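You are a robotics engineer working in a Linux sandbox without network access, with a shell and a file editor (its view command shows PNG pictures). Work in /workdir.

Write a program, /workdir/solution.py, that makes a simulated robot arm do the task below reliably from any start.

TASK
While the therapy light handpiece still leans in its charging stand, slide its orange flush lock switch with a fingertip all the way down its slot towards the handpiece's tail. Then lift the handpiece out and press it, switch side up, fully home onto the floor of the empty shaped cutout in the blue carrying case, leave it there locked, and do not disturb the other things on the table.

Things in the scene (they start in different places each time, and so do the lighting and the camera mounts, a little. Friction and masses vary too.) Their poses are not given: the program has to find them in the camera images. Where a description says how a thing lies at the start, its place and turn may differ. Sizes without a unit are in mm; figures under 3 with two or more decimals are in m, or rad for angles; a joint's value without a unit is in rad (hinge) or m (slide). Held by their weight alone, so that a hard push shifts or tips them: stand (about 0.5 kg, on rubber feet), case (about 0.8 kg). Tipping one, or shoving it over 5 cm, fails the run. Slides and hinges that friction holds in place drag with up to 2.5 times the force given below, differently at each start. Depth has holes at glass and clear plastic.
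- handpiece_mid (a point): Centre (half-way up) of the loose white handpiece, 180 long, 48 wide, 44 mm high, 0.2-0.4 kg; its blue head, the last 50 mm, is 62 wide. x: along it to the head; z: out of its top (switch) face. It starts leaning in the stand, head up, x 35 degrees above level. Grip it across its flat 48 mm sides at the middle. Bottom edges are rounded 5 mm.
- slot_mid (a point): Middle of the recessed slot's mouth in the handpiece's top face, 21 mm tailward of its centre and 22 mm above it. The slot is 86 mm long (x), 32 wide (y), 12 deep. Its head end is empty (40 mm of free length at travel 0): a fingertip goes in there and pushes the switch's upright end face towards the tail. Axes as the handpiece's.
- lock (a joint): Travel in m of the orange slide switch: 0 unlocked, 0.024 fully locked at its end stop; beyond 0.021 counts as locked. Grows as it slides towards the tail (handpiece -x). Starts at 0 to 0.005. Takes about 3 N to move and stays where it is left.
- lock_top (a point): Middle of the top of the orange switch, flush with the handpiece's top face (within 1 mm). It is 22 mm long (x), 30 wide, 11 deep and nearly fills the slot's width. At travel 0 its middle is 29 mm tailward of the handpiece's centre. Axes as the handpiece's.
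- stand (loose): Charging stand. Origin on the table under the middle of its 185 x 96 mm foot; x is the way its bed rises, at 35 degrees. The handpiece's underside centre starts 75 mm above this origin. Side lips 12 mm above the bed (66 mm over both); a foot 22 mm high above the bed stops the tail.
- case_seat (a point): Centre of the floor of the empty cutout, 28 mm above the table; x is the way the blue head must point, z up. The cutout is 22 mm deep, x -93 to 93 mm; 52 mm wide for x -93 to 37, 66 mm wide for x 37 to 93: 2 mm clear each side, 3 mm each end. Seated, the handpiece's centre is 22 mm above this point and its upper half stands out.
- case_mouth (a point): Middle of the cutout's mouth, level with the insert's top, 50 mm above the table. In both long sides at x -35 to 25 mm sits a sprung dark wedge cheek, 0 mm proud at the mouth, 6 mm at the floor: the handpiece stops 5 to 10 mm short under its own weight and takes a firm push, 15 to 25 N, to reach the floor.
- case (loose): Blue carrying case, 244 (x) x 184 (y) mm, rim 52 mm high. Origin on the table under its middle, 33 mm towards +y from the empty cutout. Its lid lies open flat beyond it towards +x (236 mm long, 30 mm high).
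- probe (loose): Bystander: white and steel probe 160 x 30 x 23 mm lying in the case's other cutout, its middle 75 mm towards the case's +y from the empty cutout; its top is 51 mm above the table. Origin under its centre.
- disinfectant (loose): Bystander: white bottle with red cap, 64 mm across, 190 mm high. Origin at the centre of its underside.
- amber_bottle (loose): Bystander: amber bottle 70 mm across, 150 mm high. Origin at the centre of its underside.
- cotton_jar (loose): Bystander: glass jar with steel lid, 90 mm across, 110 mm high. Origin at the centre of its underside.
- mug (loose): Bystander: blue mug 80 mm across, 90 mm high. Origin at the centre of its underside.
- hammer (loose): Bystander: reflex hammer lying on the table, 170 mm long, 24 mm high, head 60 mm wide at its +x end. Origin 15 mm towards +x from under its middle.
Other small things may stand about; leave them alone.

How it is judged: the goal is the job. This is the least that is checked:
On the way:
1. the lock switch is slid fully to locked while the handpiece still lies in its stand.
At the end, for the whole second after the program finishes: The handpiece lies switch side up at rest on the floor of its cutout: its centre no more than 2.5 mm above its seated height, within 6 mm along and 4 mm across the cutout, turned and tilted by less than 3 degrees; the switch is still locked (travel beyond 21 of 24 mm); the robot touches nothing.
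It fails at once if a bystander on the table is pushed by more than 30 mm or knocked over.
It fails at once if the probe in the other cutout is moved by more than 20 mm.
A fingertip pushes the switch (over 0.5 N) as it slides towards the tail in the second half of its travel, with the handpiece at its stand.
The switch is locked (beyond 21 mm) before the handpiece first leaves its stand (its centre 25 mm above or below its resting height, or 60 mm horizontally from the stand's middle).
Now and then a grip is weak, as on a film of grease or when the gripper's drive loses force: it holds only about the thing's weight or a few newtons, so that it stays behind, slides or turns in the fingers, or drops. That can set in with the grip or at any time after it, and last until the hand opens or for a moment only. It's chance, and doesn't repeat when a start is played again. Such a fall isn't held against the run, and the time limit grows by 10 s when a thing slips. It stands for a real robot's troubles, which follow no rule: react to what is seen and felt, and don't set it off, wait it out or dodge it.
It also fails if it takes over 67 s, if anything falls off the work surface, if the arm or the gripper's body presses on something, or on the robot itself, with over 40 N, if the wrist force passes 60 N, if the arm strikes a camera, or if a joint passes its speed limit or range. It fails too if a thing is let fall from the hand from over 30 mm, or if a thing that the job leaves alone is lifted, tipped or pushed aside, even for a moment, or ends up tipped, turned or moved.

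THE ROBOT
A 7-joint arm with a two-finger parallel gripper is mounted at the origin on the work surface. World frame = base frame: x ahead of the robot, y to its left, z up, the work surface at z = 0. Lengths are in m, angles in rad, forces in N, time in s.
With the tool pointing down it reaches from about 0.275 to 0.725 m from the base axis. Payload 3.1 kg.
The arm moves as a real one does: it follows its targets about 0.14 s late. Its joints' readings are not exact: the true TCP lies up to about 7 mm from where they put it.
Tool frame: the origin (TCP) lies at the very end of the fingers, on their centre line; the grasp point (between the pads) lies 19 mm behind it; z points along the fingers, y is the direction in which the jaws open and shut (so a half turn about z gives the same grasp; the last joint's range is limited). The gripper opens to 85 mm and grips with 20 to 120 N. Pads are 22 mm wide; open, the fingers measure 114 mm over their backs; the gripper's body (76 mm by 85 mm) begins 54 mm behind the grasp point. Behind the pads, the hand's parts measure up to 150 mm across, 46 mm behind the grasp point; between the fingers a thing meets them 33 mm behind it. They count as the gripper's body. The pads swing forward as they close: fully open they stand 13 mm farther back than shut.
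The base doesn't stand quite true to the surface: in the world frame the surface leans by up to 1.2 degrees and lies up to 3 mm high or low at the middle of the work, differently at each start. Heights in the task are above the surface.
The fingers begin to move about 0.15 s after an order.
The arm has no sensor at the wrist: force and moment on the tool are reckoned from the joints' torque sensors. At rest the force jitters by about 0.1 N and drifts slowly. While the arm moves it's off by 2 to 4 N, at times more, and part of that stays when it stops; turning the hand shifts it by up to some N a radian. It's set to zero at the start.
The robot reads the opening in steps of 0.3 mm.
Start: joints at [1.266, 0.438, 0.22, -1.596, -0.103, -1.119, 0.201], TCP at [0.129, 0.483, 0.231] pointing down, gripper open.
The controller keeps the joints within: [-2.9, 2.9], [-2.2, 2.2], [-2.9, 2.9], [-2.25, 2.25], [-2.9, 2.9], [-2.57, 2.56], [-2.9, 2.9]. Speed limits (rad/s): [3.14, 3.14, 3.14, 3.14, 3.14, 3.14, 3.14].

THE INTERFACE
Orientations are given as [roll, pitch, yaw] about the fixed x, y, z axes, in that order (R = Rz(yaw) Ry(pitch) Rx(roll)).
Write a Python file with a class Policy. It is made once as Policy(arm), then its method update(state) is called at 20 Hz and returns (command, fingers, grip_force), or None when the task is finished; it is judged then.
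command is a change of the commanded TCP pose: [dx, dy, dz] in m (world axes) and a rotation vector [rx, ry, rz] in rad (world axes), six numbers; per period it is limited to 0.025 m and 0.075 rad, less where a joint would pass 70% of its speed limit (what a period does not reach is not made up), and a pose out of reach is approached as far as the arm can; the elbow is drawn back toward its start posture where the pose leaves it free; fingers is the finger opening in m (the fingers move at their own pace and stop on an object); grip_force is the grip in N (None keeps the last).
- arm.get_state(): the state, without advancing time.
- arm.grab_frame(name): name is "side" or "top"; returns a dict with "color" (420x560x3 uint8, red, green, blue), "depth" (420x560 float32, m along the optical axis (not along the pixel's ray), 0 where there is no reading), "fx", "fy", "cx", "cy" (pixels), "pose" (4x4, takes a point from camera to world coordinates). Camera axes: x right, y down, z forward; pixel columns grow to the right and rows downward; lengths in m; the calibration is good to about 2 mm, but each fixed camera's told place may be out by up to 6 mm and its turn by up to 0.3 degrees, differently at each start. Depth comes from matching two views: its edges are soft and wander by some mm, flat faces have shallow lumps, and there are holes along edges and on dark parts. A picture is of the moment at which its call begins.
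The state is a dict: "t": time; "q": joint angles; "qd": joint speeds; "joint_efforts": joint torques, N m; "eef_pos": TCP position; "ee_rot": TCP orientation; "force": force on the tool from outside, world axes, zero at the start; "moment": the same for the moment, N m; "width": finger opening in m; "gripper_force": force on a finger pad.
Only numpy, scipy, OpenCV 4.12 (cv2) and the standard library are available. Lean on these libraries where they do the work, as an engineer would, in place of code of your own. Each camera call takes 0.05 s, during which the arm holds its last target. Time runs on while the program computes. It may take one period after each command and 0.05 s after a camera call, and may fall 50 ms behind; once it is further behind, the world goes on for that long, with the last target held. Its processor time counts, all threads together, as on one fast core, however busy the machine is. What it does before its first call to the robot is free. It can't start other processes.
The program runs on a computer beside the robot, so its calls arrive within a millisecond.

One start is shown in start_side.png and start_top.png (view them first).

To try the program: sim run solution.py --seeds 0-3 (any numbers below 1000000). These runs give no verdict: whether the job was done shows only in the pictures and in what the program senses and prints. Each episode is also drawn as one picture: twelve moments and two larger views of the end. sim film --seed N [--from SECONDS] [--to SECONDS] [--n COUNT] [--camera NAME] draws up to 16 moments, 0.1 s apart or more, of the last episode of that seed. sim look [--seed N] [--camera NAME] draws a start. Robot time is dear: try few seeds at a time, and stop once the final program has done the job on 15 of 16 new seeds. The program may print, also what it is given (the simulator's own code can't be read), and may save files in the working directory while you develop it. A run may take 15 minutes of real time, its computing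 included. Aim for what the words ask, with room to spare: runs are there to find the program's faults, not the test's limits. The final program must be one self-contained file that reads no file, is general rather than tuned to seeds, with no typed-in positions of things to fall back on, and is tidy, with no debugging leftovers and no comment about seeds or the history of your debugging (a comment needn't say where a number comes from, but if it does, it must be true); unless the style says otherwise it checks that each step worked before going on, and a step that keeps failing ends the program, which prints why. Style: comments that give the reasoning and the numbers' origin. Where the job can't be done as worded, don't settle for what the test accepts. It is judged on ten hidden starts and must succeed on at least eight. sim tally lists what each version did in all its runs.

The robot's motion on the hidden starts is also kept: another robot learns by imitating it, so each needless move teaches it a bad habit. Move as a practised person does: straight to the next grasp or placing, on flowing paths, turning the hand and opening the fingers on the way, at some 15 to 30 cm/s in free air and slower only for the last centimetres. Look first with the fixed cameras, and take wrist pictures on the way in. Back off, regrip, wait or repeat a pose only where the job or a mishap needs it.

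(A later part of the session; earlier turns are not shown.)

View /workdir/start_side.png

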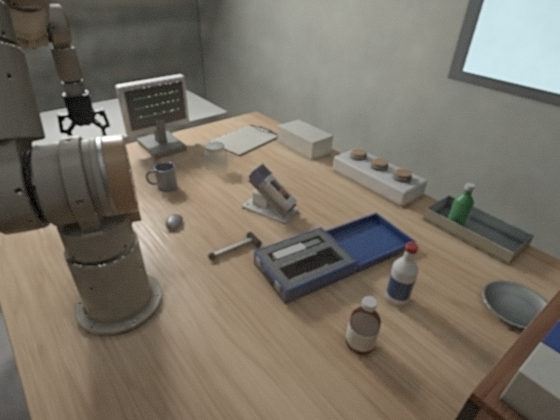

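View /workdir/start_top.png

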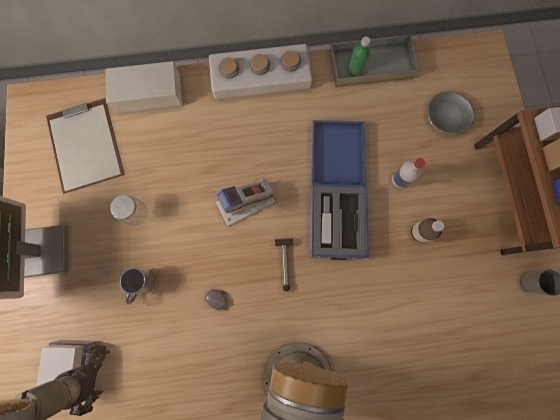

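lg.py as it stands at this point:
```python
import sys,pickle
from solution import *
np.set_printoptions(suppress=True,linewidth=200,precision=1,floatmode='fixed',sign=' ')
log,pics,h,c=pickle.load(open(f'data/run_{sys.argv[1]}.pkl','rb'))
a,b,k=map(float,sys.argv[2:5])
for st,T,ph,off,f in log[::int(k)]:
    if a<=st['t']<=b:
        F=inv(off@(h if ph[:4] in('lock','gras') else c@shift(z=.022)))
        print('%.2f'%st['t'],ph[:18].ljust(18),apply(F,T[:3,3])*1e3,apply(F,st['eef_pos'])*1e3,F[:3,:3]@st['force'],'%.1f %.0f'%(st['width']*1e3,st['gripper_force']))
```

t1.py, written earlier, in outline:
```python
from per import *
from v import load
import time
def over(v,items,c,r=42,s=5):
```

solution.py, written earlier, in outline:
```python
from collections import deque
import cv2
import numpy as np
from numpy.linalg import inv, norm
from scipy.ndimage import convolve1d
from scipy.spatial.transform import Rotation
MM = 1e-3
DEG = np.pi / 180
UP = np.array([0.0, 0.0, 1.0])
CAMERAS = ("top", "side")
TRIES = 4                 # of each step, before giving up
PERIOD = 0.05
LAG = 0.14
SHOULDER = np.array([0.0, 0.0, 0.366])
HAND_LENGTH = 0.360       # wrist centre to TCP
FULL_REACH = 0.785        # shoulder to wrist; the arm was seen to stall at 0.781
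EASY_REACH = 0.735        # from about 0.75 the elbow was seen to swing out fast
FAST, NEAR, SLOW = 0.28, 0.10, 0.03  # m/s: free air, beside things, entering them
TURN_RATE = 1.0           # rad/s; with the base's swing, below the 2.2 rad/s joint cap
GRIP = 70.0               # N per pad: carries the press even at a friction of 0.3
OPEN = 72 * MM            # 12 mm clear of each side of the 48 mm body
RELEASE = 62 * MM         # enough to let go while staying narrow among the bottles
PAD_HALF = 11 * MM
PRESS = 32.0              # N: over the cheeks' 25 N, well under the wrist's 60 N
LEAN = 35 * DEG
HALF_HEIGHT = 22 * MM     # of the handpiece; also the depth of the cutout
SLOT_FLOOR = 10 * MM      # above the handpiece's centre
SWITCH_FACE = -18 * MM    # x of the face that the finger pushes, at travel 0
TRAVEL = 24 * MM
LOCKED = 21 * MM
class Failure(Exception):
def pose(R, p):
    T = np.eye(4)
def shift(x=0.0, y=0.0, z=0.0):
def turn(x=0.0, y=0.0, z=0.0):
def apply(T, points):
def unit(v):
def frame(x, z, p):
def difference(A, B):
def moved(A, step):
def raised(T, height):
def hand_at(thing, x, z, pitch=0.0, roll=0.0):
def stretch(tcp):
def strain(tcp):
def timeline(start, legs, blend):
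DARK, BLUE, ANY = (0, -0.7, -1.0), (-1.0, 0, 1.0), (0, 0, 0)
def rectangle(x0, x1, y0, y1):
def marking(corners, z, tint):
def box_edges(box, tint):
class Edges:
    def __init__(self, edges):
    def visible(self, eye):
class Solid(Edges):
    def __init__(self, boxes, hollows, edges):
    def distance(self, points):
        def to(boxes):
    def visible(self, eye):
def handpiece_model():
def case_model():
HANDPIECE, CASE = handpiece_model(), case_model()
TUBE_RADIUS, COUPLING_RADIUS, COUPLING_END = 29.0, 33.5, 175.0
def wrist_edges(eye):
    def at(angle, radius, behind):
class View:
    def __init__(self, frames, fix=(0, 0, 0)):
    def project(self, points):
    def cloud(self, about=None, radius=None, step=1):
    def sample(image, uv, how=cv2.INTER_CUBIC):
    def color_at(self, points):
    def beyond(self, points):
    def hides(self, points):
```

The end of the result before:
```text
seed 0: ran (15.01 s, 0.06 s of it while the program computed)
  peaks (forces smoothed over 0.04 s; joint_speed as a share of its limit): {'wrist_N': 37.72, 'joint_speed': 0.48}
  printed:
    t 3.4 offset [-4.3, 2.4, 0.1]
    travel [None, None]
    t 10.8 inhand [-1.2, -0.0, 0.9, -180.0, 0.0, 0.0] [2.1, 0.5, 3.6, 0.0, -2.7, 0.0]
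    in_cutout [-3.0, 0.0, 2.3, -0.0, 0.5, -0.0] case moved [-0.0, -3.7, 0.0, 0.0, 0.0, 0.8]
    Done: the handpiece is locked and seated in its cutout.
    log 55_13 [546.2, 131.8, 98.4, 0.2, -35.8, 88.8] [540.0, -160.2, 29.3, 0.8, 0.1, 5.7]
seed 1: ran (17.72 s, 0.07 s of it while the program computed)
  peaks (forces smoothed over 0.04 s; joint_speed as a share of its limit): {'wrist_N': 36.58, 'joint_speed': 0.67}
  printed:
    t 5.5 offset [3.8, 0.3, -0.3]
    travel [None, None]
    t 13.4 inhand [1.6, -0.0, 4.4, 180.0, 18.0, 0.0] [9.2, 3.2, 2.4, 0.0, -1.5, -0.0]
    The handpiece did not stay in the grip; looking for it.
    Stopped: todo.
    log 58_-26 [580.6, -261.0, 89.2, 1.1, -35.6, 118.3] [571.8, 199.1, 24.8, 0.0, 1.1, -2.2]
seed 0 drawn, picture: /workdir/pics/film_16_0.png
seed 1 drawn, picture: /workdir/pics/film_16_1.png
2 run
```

```bash
cd /workdir; python3 lg.py 55_13 3.2 16 2; python3 lg.py 58_-26 5.2 18 2
```

```bash
cd /workdir; cat > pv.py <<'E'
import sys,pickle
from solution import *
from t1 import over,desc
def tcp(st): return pose(Rotation.from_euler('xyz',st['ee_rot']).as_matrix(),st['eef_pos'])
if __name__=='__main__':
  ims=[]
  for n in sys.argv[1:]:
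    log,pics,h,c=pickle.load(open(f'data/run_{n}.pkl','rb'))
    for k,f,st in pics[6:]:
        im=over(View([f]),[],st['eef_pos']-[0,0,.02],43,5); cv2.putText(im,'%s %.1f'%(n,st['t']),(5,15),0,.5,(0,255,0)); ims.append(im)
  ims+=[ims[0]*0]*(-len(ims)%4)
  cv2.imwrite('a.png',np.vstack([np.hstack(ims[i:i+4]) for i in range(0,len(ims),4)]))
E
python3 pv.py 55_13 58_-26
```

View /workdir/a.png

```text
3.26 lock/move          [ 1.0 -0.0 42.0] [ 1.1 -0.9 45.3] [ 0.9  0.7  1.5] 0.0 0
3.46 lock/move          [-0.8 -4.1 42.3] [ 0.8 -5.1 42.3] [ 1.6  2.5  1.9] 0.0 0
3.56 lock/move          [-0.4 -3.0 38.5] [ 0.7 -5.1 41.8] [ 1.2  2.8  2.2] 0.0 0
3.66 lock/move          [ 0.2 -1.8 33.7] [ 0.6 -4.7 40.2] [ 0.2  2.3  1.7] 0.0 0
3.76 lock/move          [ 0.7 -0.6 29.0] [ 0.4 -3.9 37.2] [ 0.7  2.3  1.1] 0.0 0
3.86 lock/move          [ 1.0 -0.0 25.2] [ 0.4 -2.4 32.6] [ 0.2  2.6  2.4] 0.0 0
3.96 lock/move          [ 1.0 -0.0 22.2] [ 0.1 -1.4 28.4] [ 0.8  2.9  1.9] 0.0 0
4.06 lock/move          [ 1.0 -0.0 19.2] [ 0.1 -1.0 25.0] [ 2.2  2.9  1.0] 0.0 0
4.16 lock/move          [  1.0   0.0  16.2] [ 0.1 -1.1 21.9] [ 1.9  2.2  1.3] 0.0 0
4.26 lock/move          [  1.0   0.0  13.7] [ 0.1 -1.1 18.9] [ 1.2  0.7  1.3] 0.0 0
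4.36 lock/move          [  1.0   0.0  13.0] [ 0.1 -1.0 15.9] [ 0.1  1.9 -0.1] 0.0 0
4.46 lock/move          [  0.8   0.0  13.0] [ 0.4 -0.8 13.6] [ 0.1  1.7  0.3] 0.0 0
4.56 lock/move          [-1.2  0.0 13.0] [ 1.3 -0.6 12.4] [ 0.5  1.6  0.8] 0.0 0
4.66 lock/move          [-5.0  0.0 13.0] [ 1.2 -0.6 12.1] [ 0.6  2.3  0.9] 0.0 0
4.76 lock/move          [-9.0  0.0 13.0] [-1.6 -1.0 12.7] [ 0.4  1.6  0.6] 0.0 0
4.86 lock/move          [-13.0   0.0  13.0] [-6.0 -0.9 12.8] [ 0.0  2.2  0.8] 0.0 0
4.96 lock/move          [-17.0  -0.0  13.0] [-10.4  -0.9  12.9] [ 0.5  2.6 -0.3] 0.0 0
5.06 lock/move          [-21.0  -0.0  13.0] [-13.5  -0.9  12.8] [ 6.9  2.3  3.6] -0.0 3
5.16 lock/move          [-24.9  -0.0  13.0] [-16.5  -0.9  12.7] [ 6.5  3.9  5.3] -0.0 3
5.26 lock/move          [-27.5   0.0  13.0] [-20.6  -0.9  12.8] [ 6.6  3.8  6.3] -0.0 3
5.36 lock/move          [-28.8  -0.0  13.0] [-24.4  -0.9  12.8] [ 7.0  3.6  4.8] -0.0 3
5.46 lock/move          [-30.0  -0.0  13.0] [-26.9  -0.9  12.8] [ 6.2  3.0  5.7] -0.0 3
5.56 lock/move          [-31.2   0.0  13.0] [-28.2  -0.9  12.8] [ 6.4  2.8  5.4] -0.0 3
5.66 lock/move          [-32.4   0.0  13.0] [-29.4  -0.9  12.8] [ 6.3  2.8  5.2] -0.0 3
5.76 lock/move          [-33.6  -0.0  13.0] [-30.6  -0.9  12.8] [ 6.3  2.6  5.2] -0.0 3
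5.86 lock/move          [-34.8  -0.0  13.0] [-31.8  -0.9  12.8] [ 6.8  2.4  4.9] -0.0 3
5.96 lock/move          [-36.0   0.0  13.0] [-32.7  -0.9  12.7] [ 8.7  2.5  6.3] -0.0 4
6.06 lock/move          [-36.2  -0.0  13.1] [-32.8  -1.0  12.7] [ 12.5   2.9   9.0] -0.0 6
6.16 lock/move          [-31.4  -0.0  14.1] [-32.9  -1.0  12.6] [ 15.7   3.2  10.9] -0.0 8
6.26 lock/move          [-23.3   0.0  18.1] [-32.8  -0.9  12.5] [ 13.2   2.3  12.5] -0.0 7
6.36 lock/move          [-17.4  -0.0  24.2] [-32.5  -0.6  12.8] [ 2.6 -0.8 -1.7] 0.0 1
6.46 lock/move          [-15.1   0.0  26.8] [-29.6  -1.4  18.3] [ 0.1  1.3  0.9] 0.0 0
6.56 grasp/move         [-14.6  -0.0  27.2] [-22.3  -1.4  24.9] [ 0.5  2.6  1.3] 0.0 0
6.66 grasp/move         [-10.0   0.0  29.0] [-17.5  -1.8  27.9] [ 2.0  1.8  1.0] 0.0 0
6.76 grasp/move         [-2.6 -0.0 31.9] [-14.7  -1.4  28.6] [ 1.2  2.5  0.0] 5.9 0
6.86 grasp/move         [-0.1 -0.0 33.0] [-8.9 -0.7 30.3] [ 1.0  2.9 -0.6] 20.9 0
6.96 grasp/hold         [  0.0   0.0  33.0] [-1.2 -1.2 32.7] [ 2.0  3.0  1.4] 35.7 0
7.06 grasp/move         [  0.0   0.0  32.8] [ 1.4 -1.4 33.8] [ 1.0  2.9  0.6] 50.8 0
7.16 grasp/move         [  0.0   0.0  30.1] [ 1.4 -0.7 33.4] [ 1.1  3.0  0.8] 65.3 0
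7.26 grasp/move         [ 0.0 -0.0 22.8] [ 2.2 -0.3 32.9] [ 1.2  2.2  0.1] 72.1 0
7.36 grasp/move         [ 0.0 -0.0 13.1] [ 2.2 -0.6 31.6] [ 0.4  2.6  1.4] 72.1 0
7.46 grasp/move         [ 0.0 -0.0  5.1] [ 2.2 -1.9 24.1] [-0.5  1.0  1.3] 72.1 0
7.56 grasp/move         [ 0.0 -0.0  1.5] [ 1.9 -0.6 12.8] [ 2.1  0.3  0.6] 72.1 0
7.66 grasp/move         [ 0.0 -0.0  1.0] [ 1.7  0.3  4.1] [ 1.5 -0.1 -0.5] 72.1 0
7.76 grasp/hold         [ 0.0 -0.0  1.0] [ 1.6  0.0  0.8] [ 1.7 -0.2 -0.9] 72.1 0
7.96 grasp/hold         [ 0.0 -0.0  1.0] [ 1.5 -0.8  0.4] [ 1.5 -0.0 -0.2] 59.1 0
8.06 carry/move         [  34.9  290.4   43.9] [  35.5  291.4   44.4] [-3.1  2.4  2.6] 46.5 72
8.16 carry/move         [  34.9  290.4   45.5] [  35.7  291.3   44.4] [-1.9 -3.5 12.3] 46.5 74
8.26 carry/move         [  34.9  290.5   50.6] [  35.7  291.3   44.3] [-2.7 -5.5 13.9] 46.5 74
8.36 carry/move         [  34.9  290.6   61.9] [  35.7  291.3   44.4] [-3.0 -6.1  9.6] 46.5 74
8.46 carry/move         [  34.8  290.8   80.6] [  34.2  293.5   48.1] [-0.0  1.3 -4.1] 46.5 72
8.56 carry/move         [  34.5  288.7  102.1] [  31.3  294.1   61.2] [-1.7  2.2 -3.6] 46.5 72
8.66 carry/move         [  33.5  280.6  116.8] [  32.1  292.6   82.1] [-2.6 -0.4 -2.7] 46.5 72
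8.76 carry/move         [  31.8  265.6  121.2] [  33.8  290.8  103.6] [ 0.4  1.5 -2.6] 46.5 72
8.86 carry/move         [  29.7  247.3  120.4] [  33.8  281.2  117.2] [-1.8  2.2 -0.7] 46.5 72
8.96 carry/move         [  27.5  228.6  118.9] [  33.7  262.9  123.3] [-2.1 -2.1 -0.9] 46.5 72
9.06 carry/move         [  25.4  209.8  117.4] [  30.4  245.5  122.8] [-3.1  0.1 -3.2] 46.5 72
9.16 carry/move         [  23.2  191.1  115.9] [  27.8  227.0  121.1] [ 0.1  1.3 -2.7] 46.5 72
9.26 carry/move         [  21.1  172.3  114.4] [  25.6  208.6  119.6] [-0.6  0.3 -0.8] 46.5 72
9.36 carry/move         [  18.9  153.6  113.0] [  23.1  190.0  117.9] [ 3.3  1.4 -3.7] 46.5 72
9.46 carry/move         [  16.7  134.8  111.5] [  18.5  172.0  115.2] [-0.2 -0.9 -3.7] 46.5 72
9.56 carry/move         [  14.6  116.1  110.0] [  16.2  153.3  115.4] [-0.1 -0.6 -3.9] 46.5 72
9.66 carry/move         [  12.4   97.4  108.5] [  15.4  134.1  115.8] [ 0.1 -2.5 -2.8] 46.5 72
9.76 carry/move         [  10.3   78.6  107.1] [  14.2  114.9  114.1] [ 1.3 -1.7 -3.8] 46.5 72
9.86 carry/move         [   8.1   59.9  105.6] [  13.1   95.9  112.4] [ 1.4 -0.5 -2.7] 46.5 72
9.96 carry/move         [   5.9   41.1  104.1] [  10.8   77.3  110.7] [ 0.7 -3.7 -2.9] 46.5 72
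10.06 carry/move         [   3.9   23.1  102.2] [   8.7   58.7  109.1] [ 2.5 -0.0 -3.6] 46.5 72
10.16 carry/move         [  2.2   9.0  97.6] [   6.7   40.2  107.3] [ 3.1 -1.4 -3.4] 46.5 72
10.26 carry/move         [  1.4   1.8  88.4] [   5.2   22.8  104.6] [ 1.8 -4.0 -4.0] 46.5 72
10.36 carry/move         [  1.2   0.1  75.6] [  4.4   9.8  98.9] [ 1.7 -5.1 -2.1] 46.5 72
10.46 carry/move         [  1.2   0.0  63.1] [  1.9   5.6  89.0] [ 0.5 -0.6 -5.6] 46.5 72
10.56 carry/move         [  1.2   0.0  54.6] [  5.2   0.8  78.2] [ 2.6 -2.6 -3.0] 46.5 72
10.66 carry/move         [ 1.2 -0.0 51.3] [ 2.6 -0.3 64.4] [ 3.0 -4.4 -4.7] 46.5 72
10.76 carry/move         [ 1.2 -0.0 50.9] [ 1.3 -0.5 54.8] [ 1.1 -2.7 -4.1] 46.5 72
10.91 insert/move        [ 1.0 -0.0 49.4] [ 1.9 -2.1 51.3] [ 2.2 -2.3 -2.7] 46.5 72
11.01 insert/move        [ 0.5 -0.2 43.9] [ 1.7 -2.4 50.3] [ 1.9 -2.1 -4.1] 46.5 72
11.11 insert/move        [-0.3 -0.3 36.9] [ 2.4 -3.0 49.2] [ 1.8 -3.1 -3.1] 46.5 72
11.21 insert/move        [-0.9 -0.5 30.7] [ 0.6 -2.2 42.0] [ 1.4 -2.7 -5.5] 46.5 72
11.31 insert/move        [-1.1 -0.5 26.6] [-0.9 -1.6 34.1] [ 0.1 -2.7 -5.9] 46.5 72
11.41 insert/move        [-1.1 -0.5 23.6] [-0.5 -1.9 28.5] [ 0.9 -2.7 -5.9] 46.5 72
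11.51 insert/move        [-1.1 -0.5 20.6] [-0.9 -2.2 25.3] [ 0.8 -2.4 -6.5] 46.5 72
11.61 insert/move        [-1.1 -0.5 17.6] [ 0.1 -2.9 24.0] [ 0.2 -1.3 -3.4] 46.5 72
11.71 insert/move        [-1.1 -0.5 14.6] [ 1.4 -2.7 21.5] [ 1.4  1.7  3.2] 46.5 73
11.81 insert/move        [-1.1 -0.5 11.6] [ 0.1 -2.0 17.3] [ 2.6 -1.4 -5.5] 46.5 72
11.91 insert/move        [-1.1 -0.5  8.8] [-0.4 -1.8 13.9] [ 4.4  0.3 -2.5] 46.5 72
12.01 insert/move        [-1.1 -0.5  7.4] [-0.5 -1.9 10.8] [ 4.1 -0.6 -3.5] 46.5 72
12.11 insert/press       [-1.1 -0.5  6.3] [-0.6 -2.3  8.6] [ 3.9 -0.0  2.3] 46.5 73
12.21 insert/press       [-1.0 -0.4  4.3] [-0.5 -2.4  7.6] [ 3.1  0.4  3.6] 46.5 73
12.31 insert/press       [-1.0 -0.3  2.3] [-0.5 -2.4  6.3] [ 2.3  1.4  5.8] 46.5 73
12.41 insert/press       [-1.0 -0.1  0.6] [-0.4 -2.5  4.6] [ 1.2  1.7  8.6] 46.5 74
12.51 insert/press       [-1.0  0.1 -0.9] [-0.4 -2.5  2.9] [  1.6   2.0  12.5] 46.5 74
12.61 insert/press       [-1.2  0.5 -1.7] [-0.6 -2.6  1.9] [-1.3  3.6 22.1] 46.5 75
12.71 insert/press       [-1.5  1.0 -1.9] [-0.7 -2.7  1.3] [-3.2  4.7 28.7] 46.5 76
12.81 finish/let_go/move [-0.9 -1.8  0.3] [-0.8 -2.8  0.7] [-3.1  5.3 34.3] 46.5 77
12.91 finish/let_go/hold [-0.7 -2.7  1.0] [-0.8 -2.9  0.3] [-3.5  6.2 38.0] 46.5 77
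13.01 finish/let_go/move [-0.7 -2.7  1.4] [-2.2 -3.5 -2.2] [ 2.7 -3.0 -2.1] 59.4 0
13.11 finish/let_go/move [-0.5 -2.7  6.7] [-1.0 -4.4 -1.4] [ 3.6 -2.9 -0.6] 61.9 0
13.21 finish/let_go/move [ 0.2 -2.7 21.0] [-0.9 -3.3 -1.6] [ 3.7 -3.7 -1.6] 61.9 0
13.31 finish/let_go/move [ 1.1 -2.6 39.9] [-3.0 -2.2  5.8] [ 1.4 -4.3 -2.8] 61.9 0
13.41 finish/let_go/move [ 1.8 -2.5 54.6] [-3.2 -2.2 22.1] [-0.5 -1.5 -1.2] 61.9 0
13.51 finish/let_go/move [ 2.0 -2.5 60.4] [-0.4 -3.2 41.5] [ 1.0 -1.7  0.2] 61.9 0
13.61 finish/let_go/move [ 2.1 -2.5 61.0] [ 1.4 -3.6 55.4] [ 2.4 -3.4  0.2] 61.9 0
5.27 lock/move          [  1.0   0.0  46.5] [  0.1   1.1  55.6] [ 2.1 -3.3 -1.3] 0.0 0
5.37 lock/move          [ 1.0 -0.0 46.2] [  0.4   1.6  48.8] [ 2.1 -3.1 -0.5] 0.0 0
5.57 lock/move          [  2.3   3.2  44.5] [  1.4   6.8  48.3] [ 1.2 -2.1  0.3] 0.0 0
5.67 lock/move          [  1.9   2.3  40.7] [  3.0   4.2  48.1] [ 1.4 -0.6 -0.1] 0.0 0
5.77 lock/move          [  1.5   1.1  35.8] [  3.0   2.8  47.0] [ 1.4 -0.5  0.7] 0.0 0
5.87 lock/move          [  1.1   0.2  31.4] [  2.8   1.8  42.9] [ 0.5 -0.5  0.3] 0.0 0
5.97 lock/move          [  1.0   0.0  28.1] [  2.9   0.3  37.0] [ 2.2 -0.3 -1.0] 0.0 0
6.07 lock/move          [  1.0   0.0  25.1] [ 2.6 -0.5 32.3] [ 1.1 -1.6 -0.4] 0.0 0
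6.17 lock/move          [  1.0   0.0  22.1] [ 2.2 -0.6 29.0] [ 1.0 -0.3 -0.8] 0.0 0
6.27 lock/move          [ 1.0 -0.0 19.2] [ 2.0 -0.6 26.0] [ 1.9 -0.1 -1.5] 0.0 0
6.37 lock/move          [ 1.0 -0.0 17.5] [ 1.9 -0.6 22.9] [ 1.1  0.1 -1.9] 0.0 0
6.47 lock/move          [ 1.0 -0.0 17.2] [ 1.9 -0.5 20.0] [ 1.4 -0.7 -1.9] 0.0 0
6.57 lock/move          [ 0.2 -0.0 17.2] [ 1.9 -0.5 18.4] [ 0.9 -2.1 -1.3] 0.0 0
6.67 lock/move          [-3.0 -0.0 17.2] [ 2.5 -0.1 16.8] [ 1.8 -1.9 -1.1] 0.0 0
6.77 lock/move          [-7.0 -0.0 17.2] [ 1.0 -1.6 19.4] [ 1.3 -1.6 -0.7] 0.0 0
6.87 lock/move          [-11.0  -0.0  17.2] [-1.8 -3.1 22.7] [ 1.8 -3.7 -0.8] 0.0 0
6.97 lock/move          [-15.0   0.0  17.2] [-6.1 -2.2 20.3] [ 1.1 -4.6 -0.1] 0.0 0
7.07 lock/move          [-19.0  -0.0  17.2] [-10.0  -1.8  19.2] [ 6.5 -5.1  7.1] -0.0 5
7.17 lock/move          [-23.0  -0.0  17.2] [-14.6  -1.6  19.3] [ 6.6 -5.7  5.8] -0.0 5
7.27 lock/move          [-26.4  -0.0  17.2] [-18.5  -1.7  19.3] [ 6.7 -4.4  6.8] -0.0 5
7.37 lock/move          [-28.2  -0.0  17.2] [-22.4  -1.7  19.3] [ 7.2 -4.0  8.1] -0.0 5
7.47 lock/move          [-29.4  -0.0  17.2] [-25.7  -1.7  19.3] [ 7.1 -3.2  7.6] -0.0 5
7.57 lock/move          [-30.6   0.0  17.2] [-27.5  -1.8  19.3] [ 7.9 -3.3  7.5] -0.0 5
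7.67 lock/move          [-31.8  -0.0  17.2] [-28.6  -1.7  19.3] [ 7.2 -4.1  7.4] -0.0 5
7.77 lock/move          [-33.0   0.0  17.2] [-29.8  -1.7  19.3] [ 7.7 -4.6  8.0] -0.0 5
7.87 lock/move          [-34.2  -0.0  17.2] [-31.0  -1.8  19.3] [ 7.3 -4.7  8.0] -0.0 5
7.97 lock/move          [-35.4  -0.0  17.2] [-31.9  -1.8  19.3] [ 9.6 -4.4 10.0] -0.0 6
8.07 lock/move          [-33.4  -0.0  17.6] [-32.2  -1.9  19.3] [14.4 -3.3 11.9] -0.0 9
8.17 lock/move          [-26.2  -0.0  20.2] [-32.3  -2.0  19.2] [16.0 -2.7 12.7] -0.0 9
8.27 lock/move          [-19.2   0.0  26.2] [-31.9  -1.8  18.7] [ 8.4 -3.5 18.7] -0.0 9
8.37 lock/move          [-15.5   0.0  30.6] [-25.9  -0.4  17.4] [-0.1 -0.6  0.1] -0.0 0
8.47 lock/move          [-15.0   0.0  31.2] [-18.9  -2.0  23.8] [ 1.6 -1.5 -0.7] 0.0 0
8.57 grasp/move         [-14.0   0.0  31.6] [-16.7  -2.6  31.0] [ 1.0 -1.1  0.4] 0.0 0
8.67 grasp/move         [-10.0  -0.0  33.0] [-14.7  -1.4  31.6] [ 0.9 -1.8 -0.2] 0.0 0
8.77 grasp/move         [-4.9 -0.0 34.7] [-14.7   6.0  31.8] [-0.2 -1.8 -2.2] 13.2 0
8.87 grasp/move         [-1.0 -0.0 36.0] [-11.2   7.8  37.5] [ 1.6 -0.4  0.3] 28.3 0
8.97 grasp/move         [-0.0 -0.0 36.4] [-4.0  2.3 40.7] [ 0.4 -2.0 -1.6] 43.1 0
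9.07 grasp/move         [-0.0 -0.0 35.4] [ 2.7 -4.9 38.4] [ 0.4 -4.9 -0.7] 58.2 0
9.17 grasp/move         [-0.0 -0.0 30.4] [ 3.9 -5.2 37.2] [-0.2 -2.9  0.3] 71.5 0
9.27 grasp/move         [-0.0 -0.0 21.4] [ 1.6 -0.9 37.0] [ 0.4 -1.3  0.7] 72.1 0
9.37 grasp/move         [ 0.0 -0.0 12.1] [ 0.4 -1.6 25.2] [ 0.2 -3.1 -1.3] 72.1 0
9.47 grasp/move         [-0.0  0.0  6.1] [ 0.4 -0.7 15.6] [-0.8 -3.3 -0.4] 72.1 0
9.57 grasp/move         [ 0.0 -0.0  4.5] [ 0.5  0.2  7.9] [ 0.4 -3.3 -0.4] 72.1 0
9.67 grasp              [-0.0 -0.0  4.4] [ 0.8  0.2  3.0] [ 1.2 -3.9 -0.5] 72.1 0
9.87 grasp/hold         [-0.0 -0.0  4.4] [-0.2  0.3  3.7] [ 1.3 -2.2 -0.4] 66.2 0
9.97 grasp/hold         [-0.0 -0.0  4.4] [-0.1  0.7  3.9] [ 1.4  0.6  0.5] 51.7 1
10.07 carry/move         [  26.4 -461.5   47.2] [  25.7 -462.2   46.6] [  2.3   1.5  15.8] 46.5 74
10.17 carry/move         [  26.4 -461.5   50.3] [  25.6 -462.3   46.7] [ 3.9  3.3  6.8] 46.5 73
10.27 carry/move         [  26.2 -461.5   58.1] [  25.5 -462.3   46.7] [ 5.2 -0.2  0.6] 46.5 73
10.37 carry/move         [  25.9 -461.5   73.2] [  25.3 -461.6   48.9] [ 2.0  1.5 -4.8] 46.5 72
10.47 carry/move         [  25.5 -460.9   94.4] [  24.4 -461.7   58.9] [ 3.1  3.5 -4.2] 46.5 72
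10.57 carry/move         [  24.9 -456.7  113.8] [  24.4 -462.6   76.4] [ 1.7  2.8 -5.2] 46.5 72
10.67 carry/move         [  24.2 -446.5  123.5] [  25.0 -461.2   97.2] [ 2.2  1.9 -3.8] 46.5 72
10.77 carry/move         [  23.3 -430.6  125.1] [  27.0 -455.5  115.1] [ 4.3 -0.1 -3.6] 46.5 72
10.87 carry/move         [  22.2 -411.4  124.2] [  25.9 -444.4  125.5] [ 3.6  1.9 -1.6] 46.5 72
10.97 carry/move         [  21.1 -390.6  123.2] [  24.4 -428.2  127.0] [ 2.0  2.2 -3.4] 46.5 72
11.07 carry/move         [  19.9 -369.4  122.2] [  23.0 -408.3  126.7] [ 2.7  1.8 -4.2] 46.5 72
11.17 carry/move         [  18.8 -348.1  121.2] [  21.9 -387.2  126.1] [ 2.3  0.2 -2.3] 46.5 72
11.27 carry/move         [  17.6 -326.8  120.2] [  20.8 -365.7  125.3] [ 1.5  0.3 -4.9] 46.5 72
11.37 carry/move         [  16.5 -305.5  119.2] [  19.7 -344.1  124.3] [ 3.3  1.3 -2.9] 46.5 72
11.47 carry/move         [  15.3 -284.2  118.2] [  19.2 -324.6  124.0] [ 4.5 -5.8  4.2] 46.5 73
11.57 carry/move         [  14.2 -262.9  117.2] [  17.8 -304.1  123.6] [ 2.9 -3.0  2.6] 46.5 73
11.67 carry/move         [  13.0 -241.6  116.2] [  16.8 -281.2  122.2] [ 1.5 -4.1 -0.8] 46.5 72
11.77 carry/move         [  11.8 -220.3  115.1] [  15.4 -258.6  120.7] [ 1.2  1.7 -5.8] 46.5 72
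11.87 carry/move         [  10.7 -199.0  114.1] [  14.0 -237.1  120.8] [ 0.7 -3.4 -0.4] 46.5 73
11.97 carry/move         [   9.5 -177.7  113.1] [  13.4 -214.5  120.6] [ 1.4 -0.1 -3.3] 46.5 72
12.07 carry/move         [   8.4 -156.4  112.1] [  12.6 -193.0  119.9] [ 0.7 -1.4 -2.0] 46.5 72
12.17 carry/move         [   7.2 -135.1  111.1] [  11.4 -171.7  118.6] [ 0.8  0.5 -4.9] 46.5 72
12.27 carry/move         [   6.1 -113.9  110.1] [  10.1 -150.1  117.3] [-0.7  0.2 -2.7] 46.5 72
12.37 carry/move         [  4.9 -92.6 109.1] [   8.8 -128.4  116.1] [-1.4 -0.0 -3.9] 46.5 72
12.47 carry/move         [  3.7 -71.3 108.1] [   7.2 -107.9  115.0] [-0.8  0.7 -1.2] 46.5 72
12.57 carry/move         [  2.6 -50.0 107.0] [  5.8 -86.7 113.9] [-1.4  1.4 -1.8] 46.5 72
12.67 carry/move         [  1.5 -29.1 105.7] [  4.7 -64.9 112.9] [-1.8  1.8 -0.7] 46.5 72
12.77 carry/move         [  0.5 -12.1 102.1] [  3.6 -43.6 111.8] [-3.5  0.6 -2.8] 46.5 72
12.87 carry/move         [ 0.0 -2.8 93.8] [  2.7 -23.0 109.8] [-1.2  2.3 -2.7] 46.5 72
12.97 carry/move         [-0.1 -0.1 81.4] [  2.0  -6.4 104.7] [-1.1  2.1 -2.1] 46.5 72
13.07 carry/move         [-0.1  0.0 68.5] [  0.7   2.0  95.5] [-0.5  2.4 -1.7] 46.5 72
13.17 carry/move         [-0.1  0.0 59.3] [  1.7   3.1  84.2] [-2.0 -0.0 -1.3] 46.5 72
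13.27 carry/move         [-0.1 -0.0 55.3] [  0.5   4.2  69.7] [-0.9  2.1 -2.5] 46.5 72
13.37 carry/move         [-0.1  0.0 54.7] [-1.9  5.1 58.0] [-0.9  1.6 -2.9] 46.5 72
13.52 insert/move        [-0.7 -0.2 53.4] [-0.1  1.7 53.1] [-0.8  2.1 -0.8] 46.5 72
13.62 insert/move        [-3.0 -1.0 48.4] [  0.2   0.6  51.7] [-1.1  1.5 -2.0] 46.5 72
13.72 insert/move        [-5.8 -2.0 42.0] [-0.7  0.3 49.5] [-1.2  2.1 -2.1] 46.5 72
13.82 insert/move        [-8.3 -2.9 36.2] [-2.7 -0.5 45.7] [ 0.4  2.1 -2.9] 46.5 72
13.92 insert/move        [-9.2 -3.2 32.1] [-5.6 -1.8 39.3] [-2.0  2.5 -4.7] 46.5 72
14.02 insert/move        [-9.3 -3.2 29.1] [-8.2 -2.8 33.1] [-1.4  1.7 -3.5] 46.5 72
14.12 insert/move        [-9.3 -3.2 26.1] [-8.9 -3.1 29.1] [-1.6  1.8 -2.8] 46.5 72
14.22 insert/move        [-9.3 -3.2 23.1] [-8.7 -2.9 26.3] [-0.6  2.2 -2.8] 46.5 72
14.32 insert/move        [-9.3 -3.2 20.1] [-8.8 -2.8 23.3] [-2.3  1.7 -2.7] 46.5 72
14.42 insert/move        [-9.3 -3.2 17.1] [-8.9 -2.8 20.3] [-2.7  1.5 -3.1] 46.5 72
14.52 insert/move        [-9.3 -3.2 14.2] [-8.9 -2.4 17.3] [-2.9  3.3 -1.9] 46.5 72
14.62 insert/move        [-9.3 -3.2 12.7] [-8.9 -1.9 14.5] [-1.9  5.2  1.1] 46.5 73
14.72 insert/press       [-9.3 -3.2 11.5] [-8.9 -2.3 12.5] [-1.9  5.2  6.2] 46.5 73
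14.82 insert/press       [-9.3 -3.2  9.6] [-8.8 -2.3 11.2] [-2.3  5.1  8.1] 46.5 73
14.92 insert/press       [-9.3 -3.0  7.8] [-8.7 -2.2 10.1] [-3.2  6.2 10.2] 46.5 73
15.02 insert/press       [-9.3 -3.0  6.3] [-8.6 -2.3  8.5] [-2.7  4.5 13.1] 46.5 74
15.12 insert/press       [-9.3 -3.0  5.0] [-8.6 -2.2  7.2] [-3.4  4.0 16.1] 46.5 74
15.22 insert/press       [-9.4 -2.9  4.2] [-8.8 -2.3  6.3] [-5.1  4.4 22.3] 46.5 75
15.32 insert/press       [-9.7 -2.8  3.8] [-8.9 -2.3  5.8] [-6.3  4.6 27.3] 46.5 75
15.42 insert/press       [-9.9 -2.7  3.7] [-9.0 -2.2  5.5] [-6.7  4.2 31.5] 46.5 76
15.52 finish/let_go/move [-9.3 -2.4  4.9] [-9.1 -2.2  5.1] [-6.3  4.1 35.1] 46.5 76
15.62 finish/let_go/hold [-9.1 -2.2  5.3] [-9.2 -2.2  4.9] [-7.0  3.3 36.3] 46.5 76
15.72 finish/let_go/move [-9.0 -2.2  5.6] [-9.8 -2.8  1.1] [-3.2  0.4 -1.7] 59.4 0
15.82 finish/let_go/move [-7.2 -2.3 10.6] [-8.2 -2.6  2.6] [-2.5  1.8  0.2] 61.9 0
15.92 finish/let_go/move [-2.4 -2.3 24.1] [-9.1 -1.9  1.9] [-3.4  2.1 -1.5] 61.9 0
16.02 finish/let_go/move [ 3.9 -2.4 41.9] [-9.7 -2.4  7.8] [-5.1  0.4 -0.1] 61.9 0
16.12 finish/let_go/move [ 8.8 -2.4 55.8] [-4.0 -2.4 22.0] [-1.8 -0.2 -0.5] 61.9 0
16.22 finish/let_go/move [10.7 -2.4 61.3] [ 3.5 -2.1 40.0] [-2.4  0.8  1.9] 61.9 0
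16.32 finish/let_go/move [10.9 -2.4 61.8] [ 9.1 -1.5 54.0] [-1.3  2.2  1.5] 61.9 0
```

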